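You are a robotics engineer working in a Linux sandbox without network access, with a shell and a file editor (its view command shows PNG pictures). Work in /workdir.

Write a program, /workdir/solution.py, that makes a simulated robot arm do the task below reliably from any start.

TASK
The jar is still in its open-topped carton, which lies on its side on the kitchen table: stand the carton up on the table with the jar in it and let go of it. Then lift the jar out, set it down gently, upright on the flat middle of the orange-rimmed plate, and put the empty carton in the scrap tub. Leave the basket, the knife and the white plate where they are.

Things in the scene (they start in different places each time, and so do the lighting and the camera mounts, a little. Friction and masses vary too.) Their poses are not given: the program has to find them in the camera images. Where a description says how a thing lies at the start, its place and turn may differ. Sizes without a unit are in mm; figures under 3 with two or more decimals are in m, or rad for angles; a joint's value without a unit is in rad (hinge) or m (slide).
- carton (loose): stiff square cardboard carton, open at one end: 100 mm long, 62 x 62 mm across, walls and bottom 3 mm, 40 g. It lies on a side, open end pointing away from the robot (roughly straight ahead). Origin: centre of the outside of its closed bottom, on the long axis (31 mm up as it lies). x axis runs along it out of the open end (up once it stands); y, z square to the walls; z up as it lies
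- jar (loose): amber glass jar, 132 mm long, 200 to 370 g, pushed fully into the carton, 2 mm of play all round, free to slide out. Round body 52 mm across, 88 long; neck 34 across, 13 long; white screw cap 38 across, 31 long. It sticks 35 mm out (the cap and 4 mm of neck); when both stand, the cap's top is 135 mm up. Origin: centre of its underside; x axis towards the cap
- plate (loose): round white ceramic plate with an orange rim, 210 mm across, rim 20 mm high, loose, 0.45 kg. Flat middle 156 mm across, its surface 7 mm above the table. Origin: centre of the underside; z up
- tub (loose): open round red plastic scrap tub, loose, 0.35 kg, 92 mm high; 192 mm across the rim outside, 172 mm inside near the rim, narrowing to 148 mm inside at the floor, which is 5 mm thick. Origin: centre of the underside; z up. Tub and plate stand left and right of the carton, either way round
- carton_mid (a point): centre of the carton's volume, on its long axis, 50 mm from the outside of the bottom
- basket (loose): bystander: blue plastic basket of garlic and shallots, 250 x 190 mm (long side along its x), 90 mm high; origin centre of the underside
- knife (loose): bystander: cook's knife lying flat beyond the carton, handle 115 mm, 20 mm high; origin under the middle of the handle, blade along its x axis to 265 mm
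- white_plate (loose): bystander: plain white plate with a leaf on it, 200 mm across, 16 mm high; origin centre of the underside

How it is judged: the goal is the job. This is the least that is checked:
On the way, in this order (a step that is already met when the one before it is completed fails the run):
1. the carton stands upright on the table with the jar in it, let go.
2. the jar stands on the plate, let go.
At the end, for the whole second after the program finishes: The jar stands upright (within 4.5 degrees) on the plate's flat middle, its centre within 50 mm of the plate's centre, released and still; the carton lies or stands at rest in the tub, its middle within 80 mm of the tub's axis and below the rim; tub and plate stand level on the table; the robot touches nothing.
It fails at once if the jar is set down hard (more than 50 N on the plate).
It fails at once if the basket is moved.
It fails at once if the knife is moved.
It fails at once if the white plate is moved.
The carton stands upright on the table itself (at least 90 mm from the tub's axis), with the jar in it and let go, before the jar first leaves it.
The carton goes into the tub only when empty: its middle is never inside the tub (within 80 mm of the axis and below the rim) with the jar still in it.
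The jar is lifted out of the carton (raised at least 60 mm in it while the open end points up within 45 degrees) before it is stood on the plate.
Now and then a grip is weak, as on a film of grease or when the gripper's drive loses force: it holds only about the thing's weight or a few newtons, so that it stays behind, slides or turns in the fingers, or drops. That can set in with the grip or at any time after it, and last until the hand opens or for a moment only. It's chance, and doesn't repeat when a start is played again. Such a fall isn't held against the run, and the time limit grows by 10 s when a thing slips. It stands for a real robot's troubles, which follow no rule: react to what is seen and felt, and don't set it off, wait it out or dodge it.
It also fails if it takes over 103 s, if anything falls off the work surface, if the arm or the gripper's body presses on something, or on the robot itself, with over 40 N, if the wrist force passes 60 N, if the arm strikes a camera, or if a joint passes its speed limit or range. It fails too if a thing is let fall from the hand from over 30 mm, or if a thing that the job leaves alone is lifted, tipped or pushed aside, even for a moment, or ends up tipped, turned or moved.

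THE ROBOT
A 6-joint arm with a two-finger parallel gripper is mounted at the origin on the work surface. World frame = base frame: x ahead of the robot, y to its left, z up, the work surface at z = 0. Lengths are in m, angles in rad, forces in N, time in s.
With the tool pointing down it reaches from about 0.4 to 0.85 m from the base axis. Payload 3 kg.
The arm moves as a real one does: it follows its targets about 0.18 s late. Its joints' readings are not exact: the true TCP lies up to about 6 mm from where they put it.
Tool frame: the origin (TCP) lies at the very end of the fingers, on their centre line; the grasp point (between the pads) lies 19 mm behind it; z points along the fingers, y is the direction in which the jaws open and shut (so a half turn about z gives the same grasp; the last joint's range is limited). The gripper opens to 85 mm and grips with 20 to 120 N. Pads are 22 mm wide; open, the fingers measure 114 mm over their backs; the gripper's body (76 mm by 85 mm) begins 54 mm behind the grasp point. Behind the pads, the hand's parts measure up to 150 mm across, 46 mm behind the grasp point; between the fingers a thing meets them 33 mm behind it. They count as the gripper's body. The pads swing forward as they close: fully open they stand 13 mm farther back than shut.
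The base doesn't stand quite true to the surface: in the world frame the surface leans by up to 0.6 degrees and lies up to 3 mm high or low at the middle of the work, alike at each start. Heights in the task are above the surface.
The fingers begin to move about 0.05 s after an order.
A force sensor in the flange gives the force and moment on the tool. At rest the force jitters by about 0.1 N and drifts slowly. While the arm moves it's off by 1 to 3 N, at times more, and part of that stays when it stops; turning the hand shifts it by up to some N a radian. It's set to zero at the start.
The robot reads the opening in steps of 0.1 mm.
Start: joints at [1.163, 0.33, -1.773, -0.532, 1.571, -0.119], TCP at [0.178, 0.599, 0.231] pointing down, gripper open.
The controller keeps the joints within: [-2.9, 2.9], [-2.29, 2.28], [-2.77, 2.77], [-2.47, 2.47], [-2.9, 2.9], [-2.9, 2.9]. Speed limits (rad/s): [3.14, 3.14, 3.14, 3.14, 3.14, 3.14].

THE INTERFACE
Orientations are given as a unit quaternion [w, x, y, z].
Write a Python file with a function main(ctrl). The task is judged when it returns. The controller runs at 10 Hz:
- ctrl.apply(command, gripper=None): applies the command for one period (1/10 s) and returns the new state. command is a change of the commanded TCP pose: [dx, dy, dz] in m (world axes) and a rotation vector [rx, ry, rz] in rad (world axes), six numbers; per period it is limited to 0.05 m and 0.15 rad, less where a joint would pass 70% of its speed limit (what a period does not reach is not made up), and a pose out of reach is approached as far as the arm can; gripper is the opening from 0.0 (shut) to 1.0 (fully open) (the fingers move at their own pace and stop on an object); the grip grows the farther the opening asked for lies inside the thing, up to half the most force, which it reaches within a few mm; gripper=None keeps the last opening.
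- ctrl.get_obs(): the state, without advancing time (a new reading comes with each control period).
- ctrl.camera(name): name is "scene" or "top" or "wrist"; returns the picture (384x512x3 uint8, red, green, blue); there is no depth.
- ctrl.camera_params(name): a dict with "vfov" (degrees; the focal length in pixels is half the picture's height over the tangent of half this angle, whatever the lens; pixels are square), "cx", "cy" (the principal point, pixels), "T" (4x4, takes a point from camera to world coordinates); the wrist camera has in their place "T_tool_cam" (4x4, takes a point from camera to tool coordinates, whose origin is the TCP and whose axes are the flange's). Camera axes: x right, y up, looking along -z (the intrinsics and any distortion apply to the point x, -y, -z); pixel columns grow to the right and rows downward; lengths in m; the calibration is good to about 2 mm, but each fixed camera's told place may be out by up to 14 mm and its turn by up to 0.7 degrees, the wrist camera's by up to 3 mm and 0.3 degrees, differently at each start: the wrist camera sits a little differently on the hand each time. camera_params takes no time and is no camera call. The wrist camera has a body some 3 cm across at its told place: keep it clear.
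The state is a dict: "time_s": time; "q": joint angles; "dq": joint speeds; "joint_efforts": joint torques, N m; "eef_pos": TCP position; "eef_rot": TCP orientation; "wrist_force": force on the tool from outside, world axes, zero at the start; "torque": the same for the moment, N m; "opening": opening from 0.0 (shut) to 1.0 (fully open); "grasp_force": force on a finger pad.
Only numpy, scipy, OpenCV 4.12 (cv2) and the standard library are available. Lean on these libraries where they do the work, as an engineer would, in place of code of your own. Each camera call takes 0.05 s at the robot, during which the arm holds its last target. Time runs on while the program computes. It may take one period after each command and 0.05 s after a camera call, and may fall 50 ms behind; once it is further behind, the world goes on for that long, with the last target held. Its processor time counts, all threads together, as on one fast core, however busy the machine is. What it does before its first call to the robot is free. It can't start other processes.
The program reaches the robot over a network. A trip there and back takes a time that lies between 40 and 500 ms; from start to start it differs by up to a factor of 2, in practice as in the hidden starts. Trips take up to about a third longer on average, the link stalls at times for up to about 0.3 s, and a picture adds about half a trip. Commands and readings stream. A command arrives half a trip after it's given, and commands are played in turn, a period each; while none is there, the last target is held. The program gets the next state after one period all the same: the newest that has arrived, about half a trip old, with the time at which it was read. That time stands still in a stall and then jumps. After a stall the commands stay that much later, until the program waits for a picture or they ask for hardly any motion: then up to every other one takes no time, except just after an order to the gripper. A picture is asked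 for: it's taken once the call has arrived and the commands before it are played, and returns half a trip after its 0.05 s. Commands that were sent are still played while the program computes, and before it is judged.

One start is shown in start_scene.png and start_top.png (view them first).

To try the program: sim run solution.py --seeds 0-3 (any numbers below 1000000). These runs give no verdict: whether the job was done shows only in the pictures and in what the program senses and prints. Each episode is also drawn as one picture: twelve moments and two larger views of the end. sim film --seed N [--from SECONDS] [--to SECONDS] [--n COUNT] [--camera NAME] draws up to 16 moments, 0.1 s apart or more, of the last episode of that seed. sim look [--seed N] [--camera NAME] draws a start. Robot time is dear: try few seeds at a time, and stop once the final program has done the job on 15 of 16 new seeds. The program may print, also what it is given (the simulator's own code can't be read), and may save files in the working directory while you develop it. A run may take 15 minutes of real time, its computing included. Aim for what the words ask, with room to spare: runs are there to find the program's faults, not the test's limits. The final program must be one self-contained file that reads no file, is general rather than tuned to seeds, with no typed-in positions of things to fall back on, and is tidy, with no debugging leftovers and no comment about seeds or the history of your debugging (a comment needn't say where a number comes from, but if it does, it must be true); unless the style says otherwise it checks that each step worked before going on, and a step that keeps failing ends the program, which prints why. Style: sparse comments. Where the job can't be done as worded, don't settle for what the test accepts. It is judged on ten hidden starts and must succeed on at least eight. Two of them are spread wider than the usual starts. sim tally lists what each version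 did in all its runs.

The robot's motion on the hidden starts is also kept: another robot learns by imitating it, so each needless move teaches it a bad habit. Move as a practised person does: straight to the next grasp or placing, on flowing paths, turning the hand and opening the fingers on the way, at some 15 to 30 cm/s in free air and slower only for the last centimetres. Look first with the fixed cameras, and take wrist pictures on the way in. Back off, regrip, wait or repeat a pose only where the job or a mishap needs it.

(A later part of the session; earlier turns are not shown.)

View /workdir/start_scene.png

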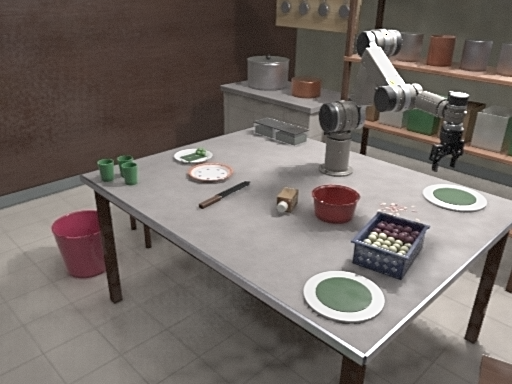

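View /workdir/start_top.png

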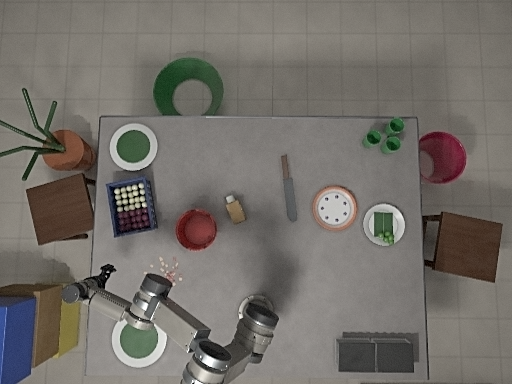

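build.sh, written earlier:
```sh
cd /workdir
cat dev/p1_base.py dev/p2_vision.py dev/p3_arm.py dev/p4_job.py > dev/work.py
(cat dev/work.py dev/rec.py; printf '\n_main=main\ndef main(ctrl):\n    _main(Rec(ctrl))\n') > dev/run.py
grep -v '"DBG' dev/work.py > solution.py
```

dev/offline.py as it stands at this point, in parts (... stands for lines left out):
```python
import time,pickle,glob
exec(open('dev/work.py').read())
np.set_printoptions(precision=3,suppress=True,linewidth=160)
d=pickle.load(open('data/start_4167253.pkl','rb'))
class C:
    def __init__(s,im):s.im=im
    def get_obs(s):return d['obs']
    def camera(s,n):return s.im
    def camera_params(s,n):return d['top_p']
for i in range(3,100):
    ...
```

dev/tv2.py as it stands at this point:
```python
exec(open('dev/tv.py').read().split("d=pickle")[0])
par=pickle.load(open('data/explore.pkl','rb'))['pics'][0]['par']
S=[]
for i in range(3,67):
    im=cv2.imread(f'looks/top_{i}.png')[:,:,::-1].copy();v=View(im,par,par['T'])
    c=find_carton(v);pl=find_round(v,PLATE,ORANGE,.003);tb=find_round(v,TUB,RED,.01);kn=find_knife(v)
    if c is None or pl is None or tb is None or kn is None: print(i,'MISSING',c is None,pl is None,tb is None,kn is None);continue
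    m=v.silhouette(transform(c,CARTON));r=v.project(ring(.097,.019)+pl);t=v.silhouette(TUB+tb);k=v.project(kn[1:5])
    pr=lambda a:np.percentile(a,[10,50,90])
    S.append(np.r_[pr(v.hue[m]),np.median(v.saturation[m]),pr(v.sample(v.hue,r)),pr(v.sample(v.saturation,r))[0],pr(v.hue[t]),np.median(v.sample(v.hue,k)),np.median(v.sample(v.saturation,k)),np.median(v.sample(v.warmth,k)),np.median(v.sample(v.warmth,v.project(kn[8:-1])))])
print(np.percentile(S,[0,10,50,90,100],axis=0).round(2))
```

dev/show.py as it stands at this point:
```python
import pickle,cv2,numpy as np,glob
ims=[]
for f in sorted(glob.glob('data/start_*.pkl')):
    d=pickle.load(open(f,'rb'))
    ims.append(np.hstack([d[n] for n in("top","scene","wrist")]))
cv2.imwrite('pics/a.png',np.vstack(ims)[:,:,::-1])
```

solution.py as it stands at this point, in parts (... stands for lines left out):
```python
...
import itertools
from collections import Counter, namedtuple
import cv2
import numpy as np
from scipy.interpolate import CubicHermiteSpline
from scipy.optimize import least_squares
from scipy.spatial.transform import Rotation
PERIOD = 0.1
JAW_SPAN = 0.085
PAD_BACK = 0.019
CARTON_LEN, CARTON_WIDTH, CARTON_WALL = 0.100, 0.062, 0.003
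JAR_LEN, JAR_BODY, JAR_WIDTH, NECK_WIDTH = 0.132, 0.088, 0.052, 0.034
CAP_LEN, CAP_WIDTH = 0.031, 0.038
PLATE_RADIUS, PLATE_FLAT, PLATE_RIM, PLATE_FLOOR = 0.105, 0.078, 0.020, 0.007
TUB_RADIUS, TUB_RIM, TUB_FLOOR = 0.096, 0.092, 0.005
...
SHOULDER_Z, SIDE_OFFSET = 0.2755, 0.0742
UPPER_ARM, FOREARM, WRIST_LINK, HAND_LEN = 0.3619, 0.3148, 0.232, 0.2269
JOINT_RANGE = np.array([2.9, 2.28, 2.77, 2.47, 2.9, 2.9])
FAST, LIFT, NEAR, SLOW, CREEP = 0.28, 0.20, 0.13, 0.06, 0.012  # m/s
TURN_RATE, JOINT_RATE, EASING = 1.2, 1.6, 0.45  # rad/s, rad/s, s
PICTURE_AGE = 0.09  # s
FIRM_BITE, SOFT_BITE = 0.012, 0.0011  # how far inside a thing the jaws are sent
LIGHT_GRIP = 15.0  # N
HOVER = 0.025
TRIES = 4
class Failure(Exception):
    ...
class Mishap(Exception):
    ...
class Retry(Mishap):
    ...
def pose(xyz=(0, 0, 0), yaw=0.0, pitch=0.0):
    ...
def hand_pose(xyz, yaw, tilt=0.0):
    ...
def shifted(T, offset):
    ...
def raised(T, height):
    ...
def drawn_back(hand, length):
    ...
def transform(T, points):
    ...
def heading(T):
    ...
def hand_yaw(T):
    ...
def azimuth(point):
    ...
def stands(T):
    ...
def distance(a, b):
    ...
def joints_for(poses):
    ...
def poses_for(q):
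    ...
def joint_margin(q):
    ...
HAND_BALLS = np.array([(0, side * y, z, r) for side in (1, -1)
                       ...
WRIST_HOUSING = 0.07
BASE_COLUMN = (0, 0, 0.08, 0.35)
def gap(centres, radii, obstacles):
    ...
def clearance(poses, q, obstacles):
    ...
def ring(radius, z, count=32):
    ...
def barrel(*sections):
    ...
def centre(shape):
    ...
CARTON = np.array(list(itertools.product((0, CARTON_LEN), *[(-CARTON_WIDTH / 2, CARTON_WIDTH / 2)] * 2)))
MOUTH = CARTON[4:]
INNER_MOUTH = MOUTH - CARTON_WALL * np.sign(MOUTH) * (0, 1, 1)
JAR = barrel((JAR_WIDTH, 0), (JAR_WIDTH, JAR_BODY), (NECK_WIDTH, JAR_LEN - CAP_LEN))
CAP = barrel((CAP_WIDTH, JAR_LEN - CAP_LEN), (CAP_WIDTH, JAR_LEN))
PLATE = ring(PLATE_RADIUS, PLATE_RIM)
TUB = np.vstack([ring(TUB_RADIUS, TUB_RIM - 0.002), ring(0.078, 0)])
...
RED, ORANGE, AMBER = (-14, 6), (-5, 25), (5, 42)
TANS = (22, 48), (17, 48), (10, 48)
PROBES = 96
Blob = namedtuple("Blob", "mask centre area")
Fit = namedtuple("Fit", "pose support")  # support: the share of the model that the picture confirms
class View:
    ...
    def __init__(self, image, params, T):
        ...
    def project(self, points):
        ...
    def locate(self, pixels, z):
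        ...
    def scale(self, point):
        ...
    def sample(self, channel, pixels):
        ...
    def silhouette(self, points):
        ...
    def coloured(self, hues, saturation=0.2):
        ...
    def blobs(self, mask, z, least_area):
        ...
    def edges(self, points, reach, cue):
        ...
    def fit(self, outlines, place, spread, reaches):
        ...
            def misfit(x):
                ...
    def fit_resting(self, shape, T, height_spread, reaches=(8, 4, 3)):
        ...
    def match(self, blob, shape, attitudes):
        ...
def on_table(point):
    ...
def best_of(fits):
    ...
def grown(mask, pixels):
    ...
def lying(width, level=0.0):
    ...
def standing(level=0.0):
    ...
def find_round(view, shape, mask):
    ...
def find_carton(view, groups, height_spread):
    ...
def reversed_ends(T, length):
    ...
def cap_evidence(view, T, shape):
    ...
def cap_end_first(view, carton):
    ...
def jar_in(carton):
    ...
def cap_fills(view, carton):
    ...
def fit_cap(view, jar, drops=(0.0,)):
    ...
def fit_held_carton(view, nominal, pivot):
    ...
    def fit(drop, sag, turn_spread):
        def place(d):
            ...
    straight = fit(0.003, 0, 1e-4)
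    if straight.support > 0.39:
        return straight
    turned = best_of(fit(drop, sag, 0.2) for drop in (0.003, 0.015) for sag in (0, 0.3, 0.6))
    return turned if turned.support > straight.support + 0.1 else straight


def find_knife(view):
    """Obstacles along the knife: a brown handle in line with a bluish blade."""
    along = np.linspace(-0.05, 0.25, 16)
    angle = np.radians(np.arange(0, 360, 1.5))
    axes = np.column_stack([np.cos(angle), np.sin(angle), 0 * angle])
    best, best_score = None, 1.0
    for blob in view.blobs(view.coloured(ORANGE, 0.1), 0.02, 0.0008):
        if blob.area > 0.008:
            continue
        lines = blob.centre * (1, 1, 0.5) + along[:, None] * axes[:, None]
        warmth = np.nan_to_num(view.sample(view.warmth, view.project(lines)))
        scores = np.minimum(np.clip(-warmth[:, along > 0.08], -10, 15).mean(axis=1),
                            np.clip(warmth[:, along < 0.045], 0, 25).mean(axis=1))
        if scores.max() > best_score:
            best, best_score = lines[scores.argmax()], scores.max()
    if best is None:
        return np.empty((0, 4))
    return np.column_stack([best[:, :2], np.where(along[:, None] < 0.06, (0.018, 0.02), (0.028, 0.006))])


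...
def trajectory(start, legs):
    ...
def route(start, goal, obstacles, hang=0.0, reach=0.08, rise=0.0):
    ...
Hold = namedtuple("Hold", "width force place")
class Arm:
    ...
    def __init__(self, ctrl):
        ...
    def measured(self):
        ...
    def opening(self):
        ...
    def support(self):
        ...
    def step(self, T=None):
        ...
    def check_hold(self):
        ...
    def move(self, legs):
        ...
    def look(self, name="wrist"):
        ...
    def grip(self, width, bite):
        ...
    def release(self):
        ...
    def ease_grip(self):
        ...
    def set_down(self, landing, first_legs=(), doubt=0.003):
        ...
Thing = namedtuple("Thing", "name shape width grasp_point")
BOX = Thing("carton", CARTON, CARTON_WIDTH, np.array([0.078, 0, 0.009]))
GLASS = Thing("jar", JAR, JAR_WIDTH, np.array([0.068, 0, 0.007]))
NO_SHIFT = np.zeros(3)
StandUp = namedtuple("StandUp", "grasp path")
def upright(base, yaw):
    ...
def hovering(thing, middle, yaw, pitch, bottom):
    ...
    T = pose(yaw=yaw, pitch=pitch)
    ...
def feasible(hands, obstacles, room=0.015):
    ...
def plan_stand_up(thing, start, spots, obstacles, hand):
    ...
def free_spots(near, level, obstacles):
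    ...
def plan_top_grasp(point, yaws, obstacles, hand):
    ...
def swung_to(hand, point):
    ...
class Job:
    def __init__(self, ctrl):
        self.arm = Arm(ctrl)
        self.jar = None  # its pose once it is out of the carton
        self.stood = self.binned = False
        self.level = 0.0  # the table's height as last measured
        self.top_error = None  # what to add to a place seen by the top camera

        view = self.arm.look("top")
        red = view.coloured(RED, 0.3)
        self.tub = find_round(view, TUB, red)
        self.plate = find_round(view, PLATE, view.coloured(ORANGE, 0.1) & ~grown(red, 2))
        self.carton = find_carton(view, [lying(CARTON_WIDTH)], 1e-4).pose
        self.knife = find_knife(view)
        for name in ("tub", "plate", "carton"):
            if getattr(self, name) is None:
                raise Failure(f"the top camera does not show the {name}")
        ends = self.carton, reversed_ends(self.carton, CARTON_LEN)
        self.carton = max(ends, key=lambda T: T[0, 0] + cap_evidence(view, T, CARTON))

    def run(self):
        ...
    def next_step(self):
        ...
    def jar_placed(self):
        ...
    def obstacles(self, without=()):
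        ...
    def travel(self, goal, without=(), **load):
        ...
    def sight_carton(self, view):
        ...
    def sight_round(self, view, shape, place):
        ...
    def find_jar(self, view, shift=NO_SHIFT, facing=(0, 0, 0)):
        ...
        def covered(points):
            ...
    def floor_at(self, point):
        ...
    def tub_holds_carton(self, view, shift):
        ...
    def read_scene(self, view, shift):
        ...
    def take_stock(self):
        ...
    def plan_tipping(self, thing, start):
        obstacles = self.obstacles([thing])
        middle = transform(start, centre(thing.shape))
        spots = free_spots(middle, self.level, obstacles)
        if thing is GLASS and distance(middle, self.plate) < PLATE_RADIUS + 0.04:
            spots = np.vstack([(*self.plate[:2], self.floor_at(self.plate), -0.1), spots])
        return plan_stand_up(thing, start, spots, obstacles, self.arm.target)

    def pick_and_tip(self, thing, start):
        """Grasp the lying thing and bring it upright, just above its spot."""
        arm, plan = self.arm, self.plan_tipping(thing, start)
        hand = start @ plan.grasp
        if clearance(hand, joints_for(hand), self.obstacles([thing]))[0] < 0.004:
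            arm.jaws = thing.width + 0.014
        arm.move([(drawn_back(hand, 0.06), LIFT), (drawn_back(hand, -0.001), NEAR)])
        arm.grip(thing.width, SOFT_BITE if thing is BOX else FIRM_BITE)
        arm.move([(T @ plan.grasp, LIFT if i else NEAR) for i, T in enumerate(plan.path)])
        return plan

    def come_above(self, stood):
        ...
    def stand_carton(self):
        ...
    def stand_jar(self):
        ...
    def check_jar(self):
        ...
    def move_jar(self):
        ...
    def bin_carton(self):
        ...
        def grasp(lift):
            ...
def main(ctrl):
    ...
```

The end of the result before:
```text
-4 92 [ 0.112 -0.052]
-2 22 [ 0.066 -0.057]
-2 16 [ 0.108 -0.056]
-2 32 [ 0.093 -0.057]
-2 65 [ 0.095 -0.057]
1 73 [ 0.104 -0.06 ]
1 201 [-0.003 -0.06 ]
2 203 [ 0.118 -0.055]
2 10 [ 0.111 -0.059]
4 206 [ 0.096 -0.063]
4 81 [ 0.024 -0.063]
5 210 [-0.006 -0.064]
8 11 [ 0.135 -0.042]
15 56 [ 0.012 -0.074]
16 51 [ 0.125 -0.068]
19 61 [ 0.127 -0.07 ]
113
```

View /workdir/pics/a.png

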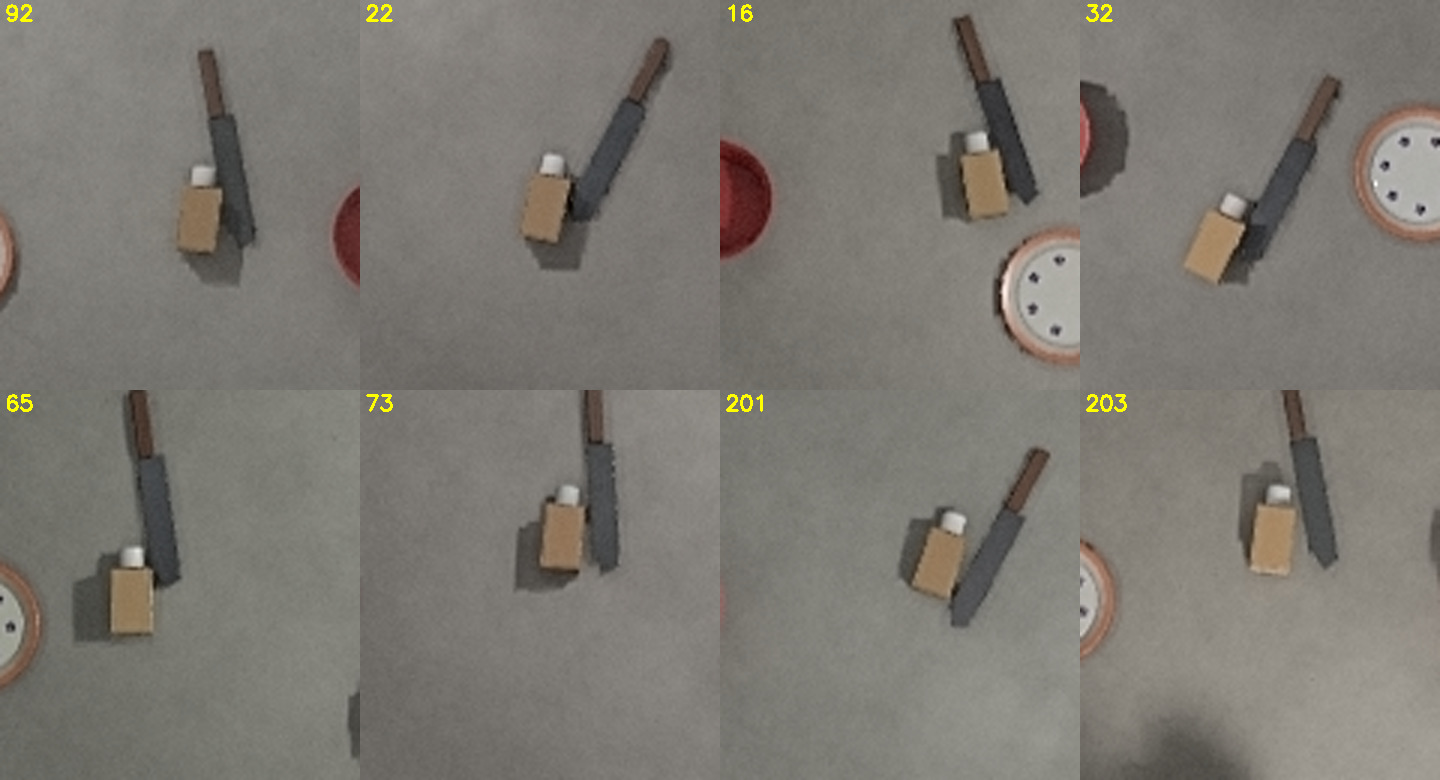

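```bash
cd /workdir && cat > dev/t12.py <<'E'
import pickle
exec(open('solution.py').read())
d=pickle.load(open('data/start_4167253.pkl','rb'))
class C:
    def __init__(s,im):s.im=im
    def get_obs(s):return d['obs']
    def camera(s,n):return s.im
    def camera_params(s,n):return d['top_p']
T=[]
for i in [*range(3,100),*range(200,216)]:
    im=cv2.imread(f'looks/top_{i}.png'); j=Job(C(im[:,:,::-1].copy())); v=j.arm.look('top')
    for p in v.project(j.knife[:,[0,1,3]]): cv2.circle(im,tuple(int(round(x)) for x in p),1,(0,255,0),-1)
    im=im[125:265,195:325].copy(); cv2.putText(im,str(i),(2,12),0,.4,(0,255,255),1);T.append(im)
    if i==60: print(j.knife.round(3), j.carton[:3,3], heading(j.carton))
T+=[T[0]*0]*(120-len(T))
cv2.imwrite('pics/a.png',np.vstack([np.hstack(T[k:k+12]) for k in range(0,120,12)]))
E
python3 dev/t12.py
```

View /workdir/pics/a.png

```text
[[0.175 0.381 0.018 0.02 ]
 [0.19  0.394 0.018 0.02 ]
 [0.206 0.406 0.018 0.02 ]
 [0.222 0.419 0.018 0.02 ]
 [0.237 0.431 0.018 0.02 ]
 [0.253 0.444 0.018 0.02 ]
 [0.268 0.457 0.028 0.006]
 [0.284 0.469 0.028 0.006]
 [0.299 0.482 0.028 0.006]
 [0.315 0.494 0.028 0.006]
 [0.33  0.507 0.028 0.006]
 [0.346 0.519 0.028 0.006]
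 [0.361 0.532 0.028 0.006]
 [0.377 0.545 0.028 0.006]
 [0.393 0.557 0.028 0.006]
 [0.408 0.57  0.028 0.006]] [0.45864965 0.05507405 0.03099995] 0.4449730784562946
```

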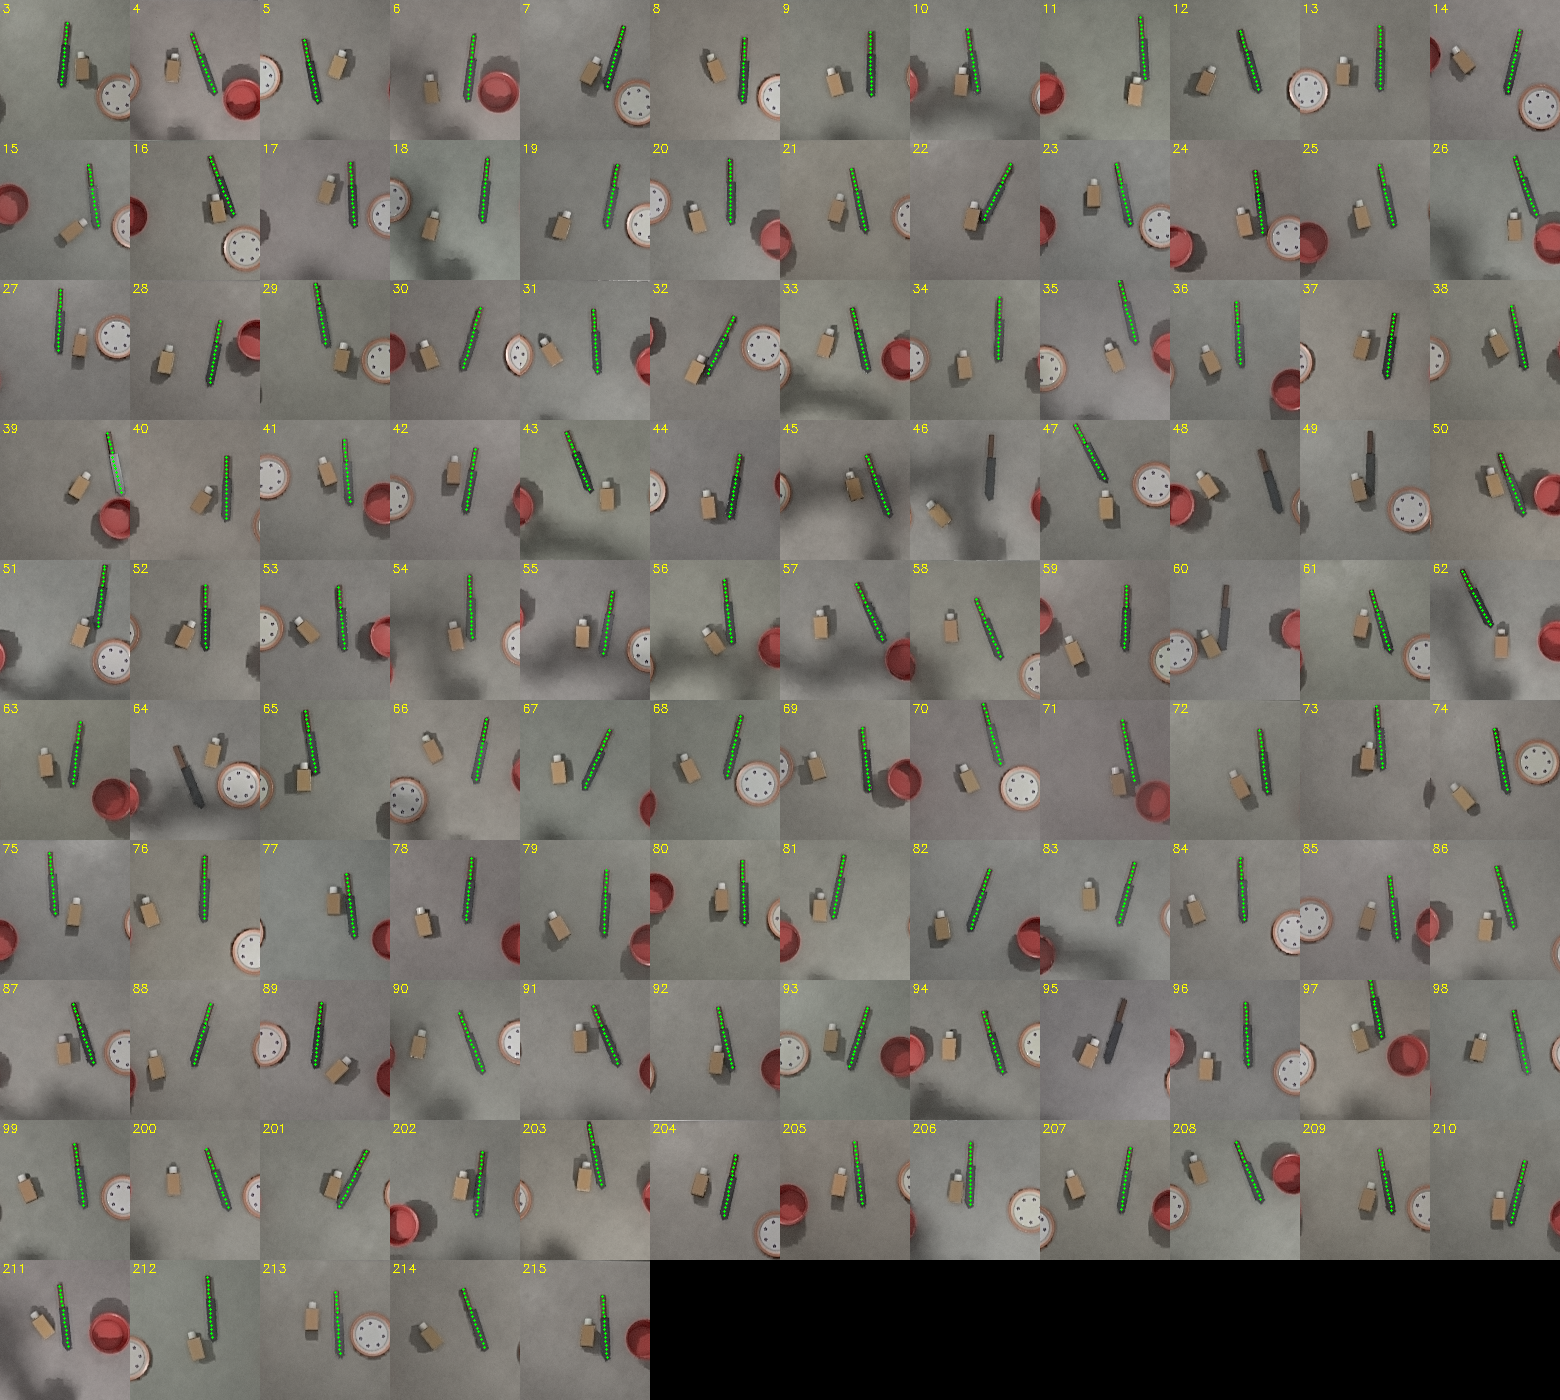

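```bash
cd /workdir && sed -n '1,/def fit_resting/p' dev/p2_vision.py | sed -n '/class View/,$p' | head -70; cat > dev/t13.py <<'E'
import pickle
exec(open('solution.py').read())
d=pickle.load(open('data/start_4167253.pkl','rb'))
along=np.linspace(-0.05,0.25,16);angle=np.radians(np.arange(0,360,1.5));axes=np.column_stack([np.cos(angle),np.sin(angle),0*angle])
for i in [46,48,49,60,64,95,3,39,62,83,200]:
    view=View(cv2.imread(f'looks/top_{i}.png')[:,:,::-1].copy(),d['top_p'],d['top_p']['T'])
    print('seed',i)
    for blob in view.blobs(view.coloured(ORANGE,0.1),0.02,0.0008):
        if blob.area>0.008: continue
        lines=blob.centre*(1,1,.5)+along[:,None]*axes[:,None]
        w=np.nan_to_num(view.sample(view.warmth,view.project(lines)))
        s=np.minimum(np.clip(-w[:,along>.08],-10,15).mean(1),np.clip(w[:,along<.045],0,25).mean(1))
        if s.max()>1: print(' ',blob.centre[:2].round(2),round(blob.area,4),round(s.max(),1),w[s.argmax()].round().astype(int))
E
python3 dev/t13.py
```

```text
class View:
    """A white-balanced picture with the pose of its camera."""

    def __init__(self, image, params, T):
        self.T, self.inverse = T, np.linalg.inv(T)
        self.focal = image.shape[0] / 2 / np.tan(np.radians(params["vfov"]) / 2)
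        self.principal = np.array([params["cx"], params["cy"]])
        u, v = np.mgrid[:image.shape[1]:8, :image.shape[0]:8].reshape(2, -1)
        sample = image[v, u].astype(np.float32)
        plain = (np.ptp(sample, axis=1) < 0.2 * sample.max(axis=1)) & (sample.max(axis=1) > 50)
        plain &= on_table(self.locate(np.column_stack([u, v]), 0))
        grey = np.median(sample[plain], axis=0) if plain.sum() > 50 else np.full(3, 120, np.float32)
        rgb = cv2.GaussianBlur(image, (3, 3), 0).astype(np.float32) * (120 / grey)
        hue, self.saturation, self.value = cv2.split(cv2.cvtColor(rgb, cv2.COLOR_RGB2HSV))
        self.hue = np.where(hue > 180, hue - 360, hue)
        self.warmth = rgb[..., 0] - rgb[..., 2]
        self.cues = {"warm": self.warmth, "white": 0.4 * rgb[..., 2], "dark": -0.4 * rgb[..., 1]}

    def project(self, points):
        local = transform(self.inverse, points)
        return self.principal + self.focal * local[..., :2] * (1, -1) / np.maximum(-local[..., 2:], 1e-3)

    def locate(self, pixels, z):
        """Where the pixels' rays meet the height z."""
        flat = (np.asarray(pixels, float) - self.principal) / self.focal * (1, -1)
        rays = np.concatenate([flat, -np.ones_like(flat[..., :1])], axis=-1) @ self.T[:3, :3].T
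        return self.T[:3, 3] + rays * (z - self.T[2, 3]) / np.minimum(rays[..., 2:], -1e-3)

    def scale(self, point):
        """Pixels per metre at a point."""
        return self.focal / max(-transform(self.inverse, point)[2], 1e-3)

    def sample(self, channel, pixels):
        u, v = np.atleast_2d(pixels[..., 0]), np.atleast_2d(pixels[..., 1])
        return cv2.remap(channel, u.astype(np.float32), v.astype(np.float32), cv2.INTER_LINEAR,
                         borderMode=cv2.BORDER_CONSTANT, borderValue=np.nan).reshape(pixels.shape[:-1])

    def silhouette(self, points):
        mask = np.zeros(self.hue.shape, np.uint8)
        outline = cv2.convexHull(np.clip(self.project(points), -2000, 2000).astype(np.float32))
        return cv2.fillConvexPoly(mask, np.round(outline * 16).astype(np.int32), 1, shift=4).view(bool)

    def coloured(self, hues, saturation=0.2):
        return (self.hue > hues[0]) & (self.hue < hues[1]) & (self.saturation > saturation) & (self.warmth > 6)

    def blobs(self, mask, z, least_area):
        """Patches of a mask with their centre and area (m^2), taken to lie at height z."""
        count, labels, stats, centres = cv2.connectedComponentsWithStats(mask.astype(np.uint8))
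        centres = self.locate(np.nan_to_num(centres), z)
        large = [i for i in range(1, count) if stats[i, cv2.CC_STAT_AREA] >= 20 and on_table(centres[i])]
        areas = [(i, stats[i, cv2.CC_STAT_AREA] / self.scale(centres[i]) ** 2) for i in large]
        return [Blob(labels == i, centres[i], area) for i, area in areas if area > least_area]

    def edges(self, points, reach, cue):
        """Along a convex shape's outline, the nearby places where the cue falls off outwards."""
        pixels = self.project(points)
        first = cv2.convexHull(pixels.astype(np.float32), returnPoints=False)[:, 0]
        second = np.roll(first, -1)
        run = np.append(0, np.cumsum(np.linalg.norm(pixels[second] - pixels[first], axis=1)))
        along = (np.arange(PROBES) + 0.5) / PROBES * run[-1]
        side = np.searchsorted(run, along) - 1
        first, second = first[side], second[side]
        tangent = (pixels[second] - pixels[first]) / np.diff(run)[side, None]
        base = pixels[first] + tangent * (along - run[side])[:, None]
        normal = tangent[:, ::-1] * (1, -1)
        steps = np.arange(-reach - 2, reach + 2.1, 0.5)
        probes = base[:, None] + steps[:, None] * normal[:, None]
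        level = self.sample(self.cues[cue], probes)
        seen = np.isfinite(level).all(axis=1)
        level = np.nan_to_num(level)
seed 46
  [ 0.8  -0.12] 0.0034 4.8 [18 20 20 19 19 12 -3 -5 -5 -5 -5 -5 -5 -5 -5 -4]
  [0.2 0.4] 0.0022 5.3 [ 10  13  26  27   6   0  -5  -5 -12  -5  -3 -14 -12   2   1   0]
seed 48
  [ 0.73 -0.18] 0.0036 7.3 [16 21 21 21 21 12 -5 -7 -8 -7 -8 -7 -8 -7 -7 -6]
  [0.2 0.4] 0.0022 9.1 [ 10  13  23  28   5  -1  -2  -2  -6 -15 -14 -14 -16 -13  -2   0]
seed 49
  [ 0.82 -0.07] 0.0031 3.1 [16 19 18 18 17  9 -3 -5 -4 -3 -4 -3 -4 -3 -1 -1]
  [0.44 0.59] 0.0009 4.1 [ 12  15  14  15  16  15  12  -2 -20 -13  -1  -1  -1  -1  -1  -1]
seed 60
  [0.75 0.  ] 0.0028 4.7 [11 14 15 16 16 10 -4 -5 -5 -5 -5 -5 -5 -5 -4 -2]
  [0.21 0.41] 0.0019 4.9 [  2   9  20  20   9   8   7   5   1   0   0  -1  -3 -15 -20 -17]
seed 64
  [0.65 0.03] 0.0042 3.9 [24 28 27 28 28 17 -2 -5 -4 -4 -4 -3 -4 -4 -4 -3]
  [0.43 0.63] 0.0009 4.5 [ 23  21  20  21  22  22  12 -13 -30 -13   0   0   0   0   0   1]
seed 95
  [ 0.77 -0.12] 0.0036 5.5 [17 19 21 22 22 13 -3 -5 -6 -6 -6 -6 -6 -5 -5 -4]
  [0.2  0.43] 0.0028 8.9 [  3   8  23  23  10   9  11   7   1  -4 -11 -17 -22 -26 -23 -13]
seed 3
  [ 0.76 -0.05] 0.0035 6.9 [19 22 21 22 21 11 -5 -7 -7 -7 -8 -7 -7 -7 -8 -5]
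  [0.22 0.39] 0.0018 5.4 [  8  11  20  26   7   0  -1  -2  -5 -12  -8  -8  -9  -5   1   0]
seed 39
  [ 0.81 -0.26] 0.0031 13.8 [ 15  17  17  18  18   8 -14 -15 -15 -15 -15 -14 -14 -13 -13 -10]
seed 62
  [0.83 0.1 ] 0.0037 4.9 [20 23 22 22 22 13 -3 -4 -5 -5 -5 -5 -6 -5 -5 -4]
seed 83
  [ 0.76 -0.17] 0.0026 5.7 [14 16 16 17 16  9 -4 -5 -5 -5 -5 -6 -6 -6 -6 -6]
  [0.44 0.6 ] 0.0008 4.2 [ 10  13  13  14  15   9  15   1 -18 -21  -5  -1  -1  -1  -1  -1]
seed 200
  [ 0.73 -0.12] 0.0032 10.6 [ 16  21  22  21  21  13  -7 -10 -10 -10 -11 -11 -11 -11 -11  -9]
```

```bash
cd /workdir && cp solution.py dev/solution_v20.py && python3 - <<'E'
def sub(f,a,b):
    s=open(f).read(); assert s.count(a)==1,(f,a); open(f,'w').write(s.replace(a,b))
sub('dev/p2_vision.py','''        scores = np.minimum(np.clip(-warmth[:, along > 0.08], -10, 15).mean(axis=1),
                            np.clip(warmth[:, along < 0.045], 0, 25).mean(axis=1))
''','''        blade, handle = -warmth[:, along > 0.08], warmth[:, along < 0.045]
        scores = np.minimum(*(part.mean(axis=1) - part.std(axis=1) for part in (blade, handle)))
''')
sub('dev/p2_vision.py','a brown handle in line with a bluish blade','an evenly brown handle in line with an evenly bluish blade')
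sub('dev/p2_vision.py','best, best_score = None, 1.0','best, best_score = None, 0.0')
sub('dev/p4_job.py','''        arm, plan = self.arm, self.plan_tipping(thing, start)
        hand = start @ plan.grasp
        if clearance(hand, joints_for(hand), self.obstacles([thing]))[0] < 0.004:
            arm.jaws = thing.width + 0.014
''','''        aim = self.knife_dodge(thing, start)
        print("DBG dodge", aim.round(4))
        start = shifted(start, aim)
        arm, plan = self.arm, self.plan_tipping(thing, start)
        hand = start @ plan.grasp
        if clearance(hand, joints_for(hand), self.obstacles([thing]))[0] < 0.004:
            arm.jaws = thing.width + 0.014 + 2 * np.linalg.norm(aim)
'''.replace('knife_dodge','away_from_knife'))
sub('dev/p4_job.py','''    def pick_and_tip(self''','''    def away_from_knife(self, thing, start):
        """Closing jaws slide a thing to their middle. Beside the knife, aim so that it slides away."""
        offsets = self.knife[:, :2] - start[:2, 3]
        along, aside = offsets @ start[:2, 0], offsets @ start[:2, 1]
        close = (along > -0.03) & (along < 0.13) & (np.abs(aside) < thing.width / 2 + self.knife[:, 2] + 0.015)
        return -0.003 * np.sign(aside[close].sum()) * start[:3, 1]

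    def pick_and_tip(self''')
E
bash dev/build.sh; diff dev/solution_v20.py solution.py; awk 'length>120' solution.py
cat > dev/t14.py <<'E'
import pickle
old={};exec(open('dev/solution_v20.py').read(),old)
exec(open('solution.py').read())
d=pickle.load(open('data/start_4167253.pkl','rb'))
class C:
    def __init__(s,im):s.im=im
    def get_obs(s):return d['obs']
    def camera(s,n):return s.im
    def camera_params(s,n):return d['top_p']
T=[]
for i in [*range(3,100),*range(200,216)]:
    im=cv2.imread(f'looks/top_{i}.png'); j=Job(C(im[:,:,::-1].copy())); v=j.arm.look('top')
    k=old['find_knife'](v); df=np.abs(k-j.knife).max() if len(j.knife) else -1
    a=j.away_from_knife(BOX,j.carton); j.plan_tipping(BOX,shifted(j.carton,a))
    if abs(df)>.01 or a.any(): print(i,round(df,3),a.round(4))
    for p in v.project(j.knife[:,[0,1,3]]): cv2.circle(im,tuple(int(round(x)) for x in p),1,(0,255,0),-1)
    im=im[125:265,195:325].copy(); cv2.putText(im,str(i),(2,12),0,.4,(0,255,255),1);T.append(im)
T+=[T[0]*0]*(120-len(T))
cv2.imwrite('pics/a.png',np.vstack([np.hstack(T[k:k+12]) for k in range(0,120,12)]))
E
python3 dev/t14.py
```

View /workdir/pics/a.png

```text
428c428
<     """Obstacles along the knife: a brown handle in line with a bluish blade."""
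---
>     """Obstacles along the knife: an evenly brown handle in line with an evenly bluish blade."""
432c432
<     best, best_score = None, 1.0
---
>     best, best_score = None, 0.0
438,439c438,439
<         scores = np.minimum(np.clip(-warmth[:, along > 0.08], -10, 15).mean(axis=1),
<                             np.clip(warmth[:, along < 0.045], 0, 25).mean(axis=1))
---
>         blade, handle = -warmth[:, along > 0.08], warmth[:, along < 0.045]
>         scores = np.minimum(*(part.mean(axis=1) - part.std(axis=1) for part in (blade, handle)))
865a866,872
>     def away_from_knife(self, thing, start):
>         """Closing jaws slide a thing to their middle. Beside the knife, aim so that it slides away."""
>         offsets = self.knife[:, :2] - start[:2, 3]
>         along, aside = offsets @ start[:2, 0], offsets @ start[:2, 1]
>         close = (along > -0.03) & (along < 0.13) & (np.abs(aside) < thing.width / 2 + self.knife[:, 2] + 0.015)
>         return -0.003 * np.sign(aside[close].sum()) * start[:3, 1]
> 
867a875,876
>         aim = self.away_from_knife(thing, start)
>         start = shifted(start, aim)
871c880
<             arm.jaws = thing.width + 0.014
---
>             arm.jaws = thing.width + 0.014 + 2 * np.linalg.norm(aim)
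10 0.0 [0.0003 0.003  0.    ]
16 0.0 [-0.0004  0.003   0.    ]
22 0.0 [0.0007 0.0029 0.    ]
32 0.0 [0.0014 0.0027 0.    ]
46 0.65 [ 0. -0. -0.]
48 0.783 [ 0. -0. -0.]
49 0.817 [-0.0007  0.0029  0.    ]
51 0.0 [0.001  0.0028 0.    ]
60 0.626 [-0.0013  0.0027  0.    ]
61 0.0 [0.0006 0.0029 0.    ]
64 0.859 [-0. -0. -0.]
65 0.0 [-0.     0.003  0.   ]
73 0.0 [0.0004 0.003  0.    ]
81 0.0 [0.    0.003 0.   ]
92 0.0 [0.0004 0.003  0.    ]
95 0.657 [-0. -0. -0.]
201 0.0 [0.0009 0.0028 0.    ]
203 0.006 [0.0006 0.0029 0.    ]
206 0.0 [0.0004 0.003  0.    ]
210 0.0 [0.0002 0.003  0.    ]
```

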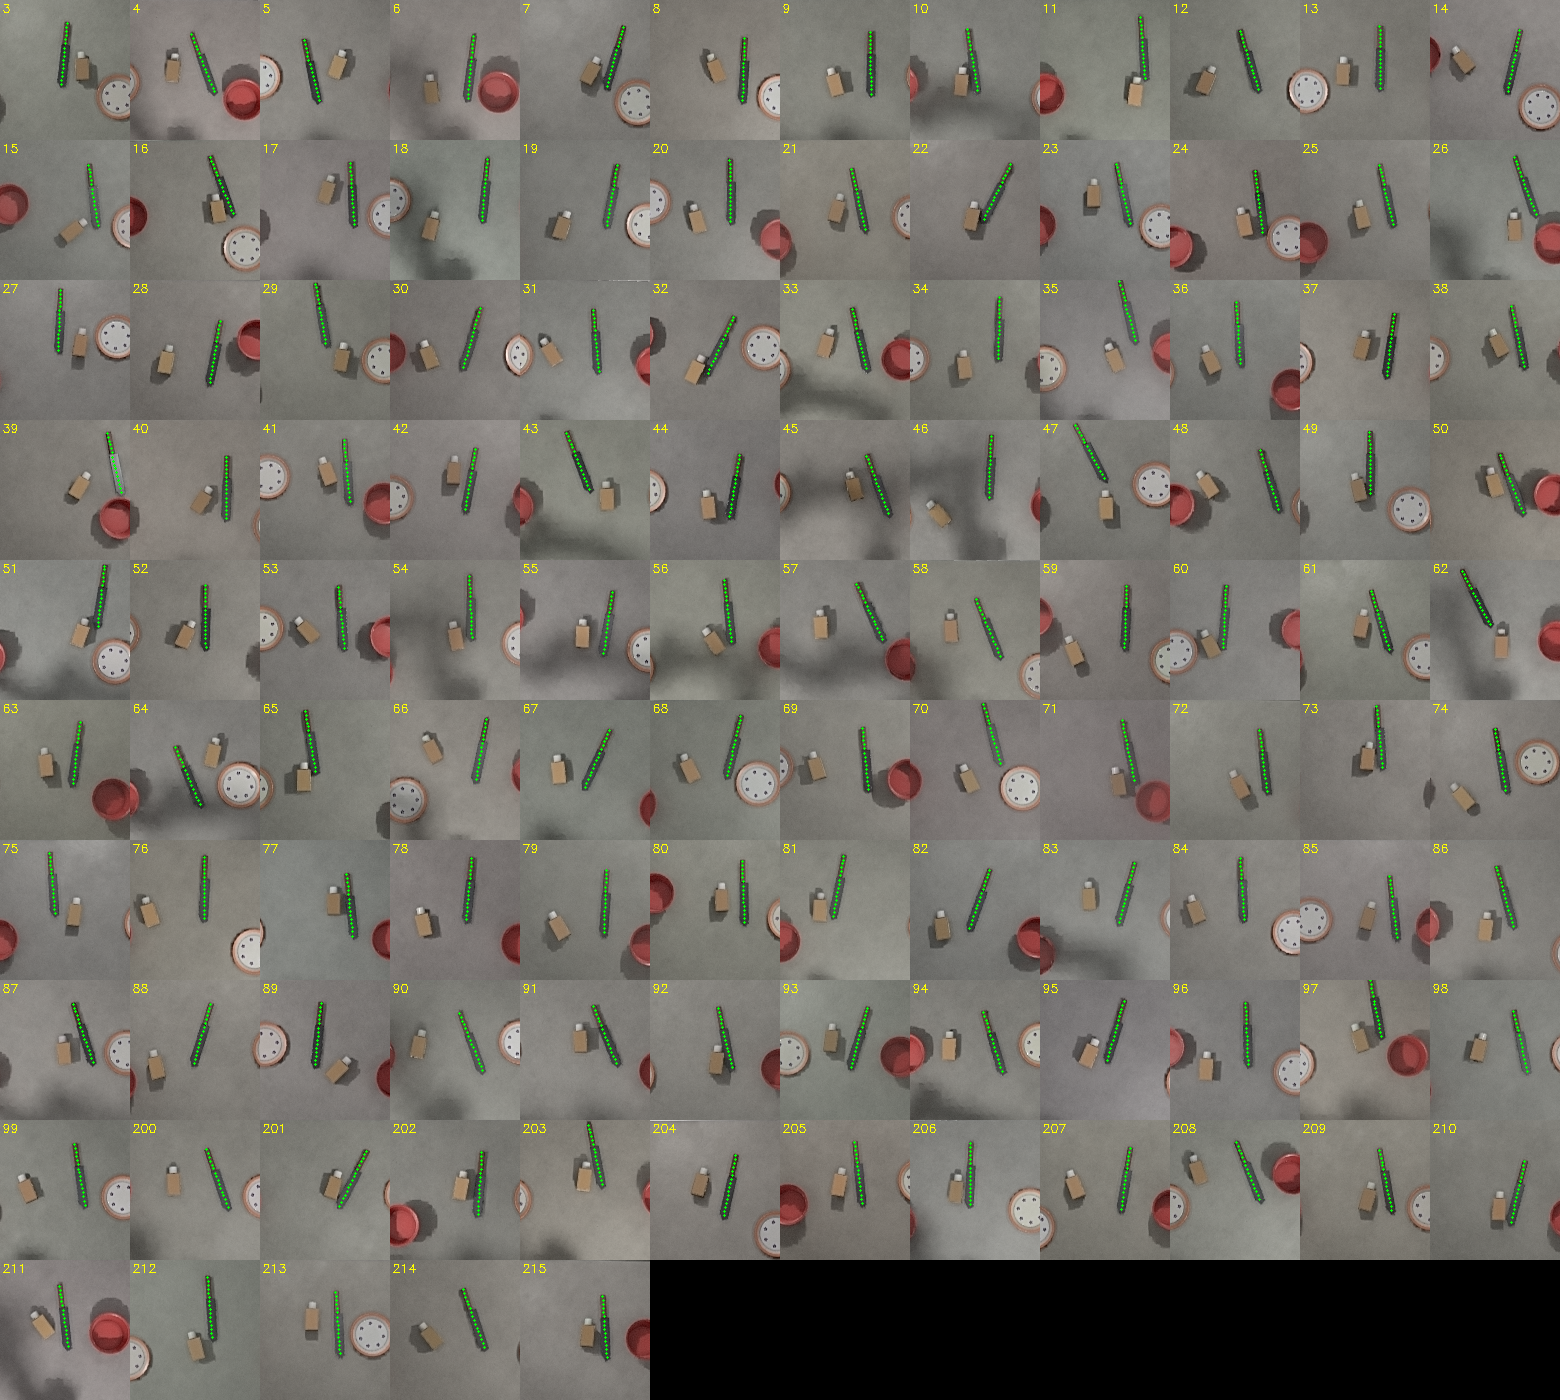

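```bash
cd /workdir && sim run solution.py --seeds 60; sim run solution.py --seeds 92; sim tally | tail -2
```

```text
seed 60: ran (27.46 s, 0.05 s of it while the program computed)
  peaks (forces smoothed over 0.04 s; joint_speed as a share of its limit): {'wrist_N': 25.26, 'joint_speed': 0.55}
  printed:
    done: the jar is on the plate and the carton is in the tub
seed 60 drawn, picture: /workdir/pics/film_51_60.png
1 run
seed 92: ran (28.22 s, 0.11 s of it while the program computed)
  peaks (forces smoothed over 0.04 s; joint_speed as a share of its limit): {'wrist_N': 23.92, 'joint_speed': 0.5}
  printed:
    done: the jar is on the plate and the carton is in the tub
seed 92 drawn, picture: /workdir/pics/film_52_92.png
1 run
version 20, solution.py: 16 runs, on seeds 200-215; peak wrist force 33 N, highest fall 2 mm, largest shift of a thing to be left alone 0 mm
version 21, solution.py as it stands: 2 runs, on seeds 60,92; peak wrist force 25 N, highest fall 0 mm, largest shift of a thing to be left alone 0 mm
```

```bash
cd /workdir && for r in 300-303 304-307; do sim run solution.py --seeds $r | grep -v "printed:"; done | sed 's/(forces smoothed.*limit)//'; sim tally | tail -1
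```

```text
seed 300: ran (28.07 s, 0.06 s of it while the program computed)
  peaks : {'wrist_N': 15.04, 'joint_speed': 0.49}
    done: the jar is on the plate and the carton is in the tub
seed 301: ran (26.82 s, 0.14 s of it while the program computed)
  peaks : {'wrist_N': 28.15, 'joint_speed': 0.56}
    done: the jar is on the plate and the carton is in the tub
seed 302: ran (29.07 s, 0.13 s of it while the program computed)
  peaks : {'wrist_N': 23.14, 'joint_speed': 0.49}
    done: the jar is on the plate and the carton is in the tub
seed 303: ran (27.01 s, 0.05 s of it while the program computed)
  peaks : {'wrist_N': 23.75, 'joint_speed': 0.53}
    done: the jar is on the plate and the carton is in the tub
seed 300 drawn, picture: /workdir/pics/film_56_300.png
seed 301 drawn, picture: /workdir/pics/film_56_301.png
seed 302 drawn, picture: /workdir/pics/film_56_302.png
seed 303 drawn, picture: /workdir/pics/film_56_303.png
4 run
seed 304: ran (29.06 s, 0.06 s of it while the program computed)
  peaks : {'wrist_N': 25.56, 'joint_speed': 0.54}
    done: the jar is on the plate and the carton is in the tub
seed 305: ran (28.47 s, 0.11 s of it while the program computed)
  peaks : {'wrist_N': 19.73, 'joint_speed': 0.51}
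    done: the jar is on the plate and the carton is in the tub
seed 306: ran (29.46 s, 0.06 s of it while the program computed)
  peaks : {'wrist_N': 22.29, 'joint_speed': 0.5}
    done: the jar is on the plate and the carton is in the tub
seed 307: ran (27.63 s, 0.12 s of it while the program computed)
  peaks : {'wrist_N': 22.87, 'joint_speed': 0.51}
    done: the jar is on the plate and the carton is in the tub
seed 304 drawn, picture: /workdir/pics/film_60_304.png
seed 305 drawn, picture: /workdir/pics/film_60_305.png
seed 306 drawn, picture: /workdir/pics/film_60_306.png
seed 307 drawn, picture: /workdir/pics/film_60_307.png
4 run
version 21, solution.py as it stands: 10 runs, on seeds 60,92,300-307; peak wrist force 28 N, highest fall 0 mm, largest shift of a thing to be left alone 0 mm
```

```bash
cd /workdir && for r in 308-311 312-315; do sim run solution.py --seeds $r | grep -v "printed:\|drawn"; done | sed 's/(forces smoothed.*limit)//'; sim tally | tail -1; cat dev/pics.py; python3 -c "
import cv2;print(cv2.imread('pics/film_60_307.png').shape)"
```

```text
seed 308: ran (28.26 s, 0.05 s of it while the program computed)
  peaks : {'wrist_N': 24.02, 'joint_speed': 0.5}
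    done: the jar is on the plate and the carton is in the tub
seed 309: ran (27.22 s, 0.07 s of it while the program computed)
  peaks : {'wrist_N': 21.19, 'joint_speed': 0.5}
    done: the jar is on the plate and the carton is in the tub
seed 310: ran (27.04 s, 0.06 s of it while the program computed)
  peaks : {'wrist_N': 18.71, 'joint_speed': 0.54}
    done: the jar is on the plate and the carton is in the tub
seed 311: ran (27.09 s, 0.06 s of it while the program computed)
  peaks : {'wrist_N': 20.19, 'joint_speed': 0.56}
    done: the jar is on the plate and the carton is in the tub
4 run
seed 312: ran (30.22 s, 0.1 s of it while the program computed)
  peaks : {'wrist_N': 30.89, 'joint_speed': 0.54}
    done: the jar is on the plate and the carton is in the tub
seed 313: ran (26.17 s, 0.12 s of it while the program computed)
  peaks : {'wrist_N': 22.31, 'joint_speed': 0.54}
    done: the jar is on the plate and the carton is in the tub
seed 314: ran (28.92 s, 0.05 s of it while the program computed)
  peaks : {'wrist_N': 29.6, 'joint_speed': 0.5}
    done: the jar is on the plate and the carton is in the tub
seed 315: ran (27.81 s, 0.07 s of it while the program computed)
  peaks : {'wrist_N': 29.76, 'joint_speed': 0.5}
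    done: the jar is on the plate and the carton is in the tub
4 run
version 21, solution.py as it stands: 18 runs, on seeds 60,92,300-315; peak wrist force 31 N, highest fall 0 mm, largest shift of a thing to be left alone 0 mm
import sys,cv2
exec(open('dev/rec.py').read())
S,P=load(sys.argv[1]);ims=[]
for p in P[1:]:
    im=p['im'].copy();cv2.putText(im,'%.1f'%p['b']['time_s'],(5,20),0,.6,(255,255,0),2);ims.append(im)
if len(sys.argv)>2: ims=ims[int(sys.argv[2]):int(sys.argv[3])]
n=3 if len(ims)<10 else 4
while len(ims)%n:ims.append(0*ims[0])
cv2.imwrite('pics/a.png',np.vstack([np.hstack(ims[i:i+n]) for i in range(0,len(ims),n)])[:,:,::-1])
(1125, 1200, 3)
```

```bash
cd /workdir && python3 -c "
import cv2,glob,numpy as np
T=[]
for s in [*range(300,316),60,92]:
    f=max(glob.glob(f'pics/film_*_{s}.png'),key=lambda f:int(f.split('_')[1]))
    im=cv2.imread(f)[675:]
    t=np.hstack([im[130:350,170:470],im[130:350,700:1100]]); cv2.putText(t,str(s),(4,18),0,.6,(0,255,255),2);T.append(t)
cv2.imwrite('pics/a.png',np.vstack([np.hstack(T[k:k+3]) for k in range(0,18,3)]))"; grep -c DBG solution.py
```

View /workdir/pics/a.png

```text
0
```

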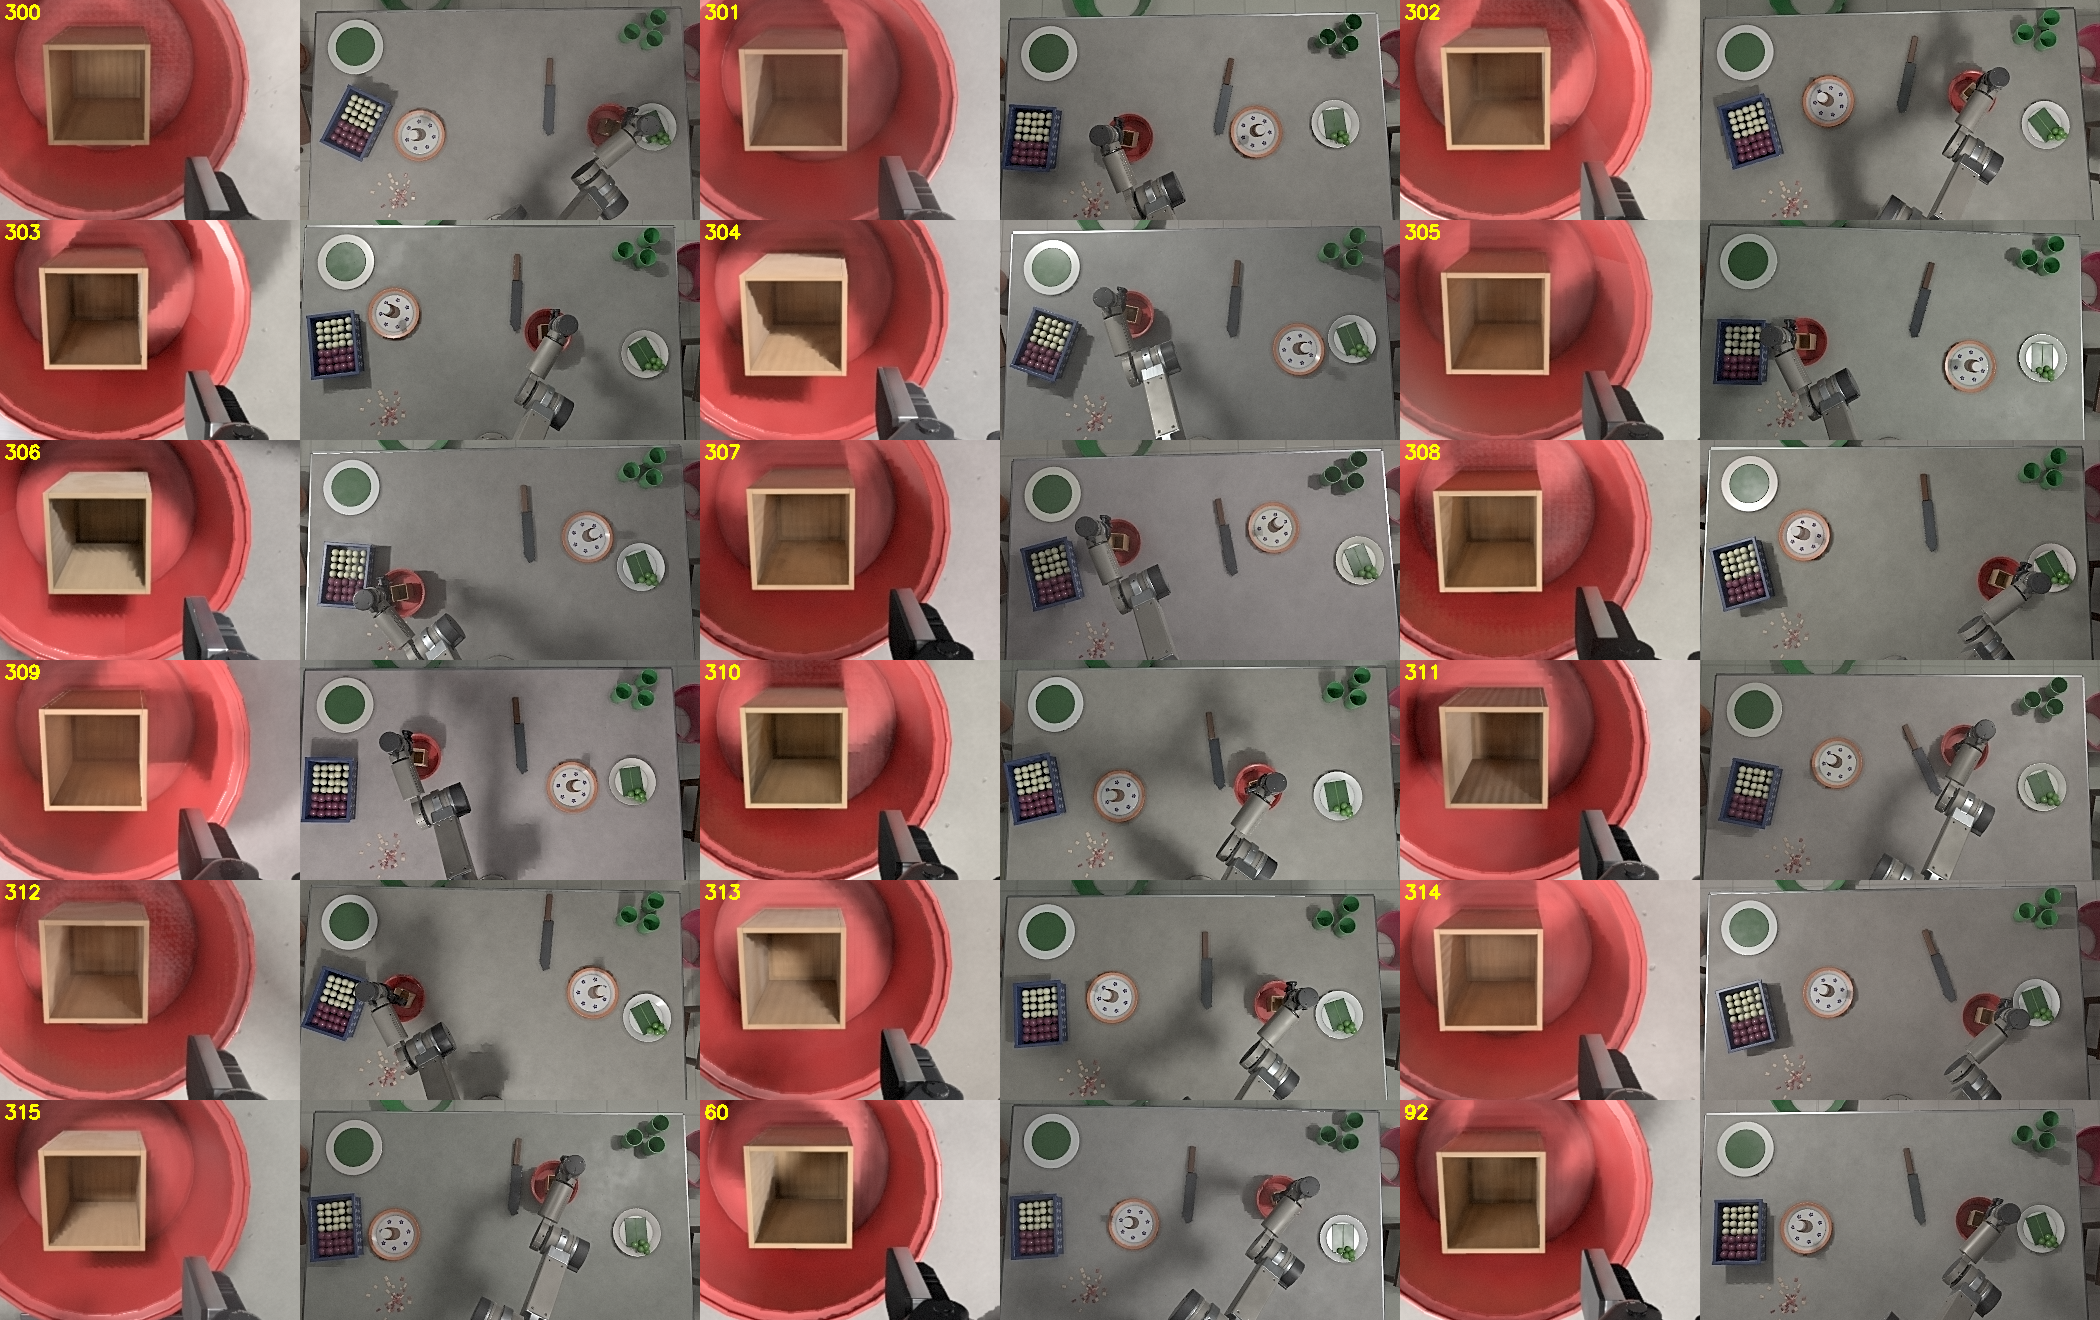

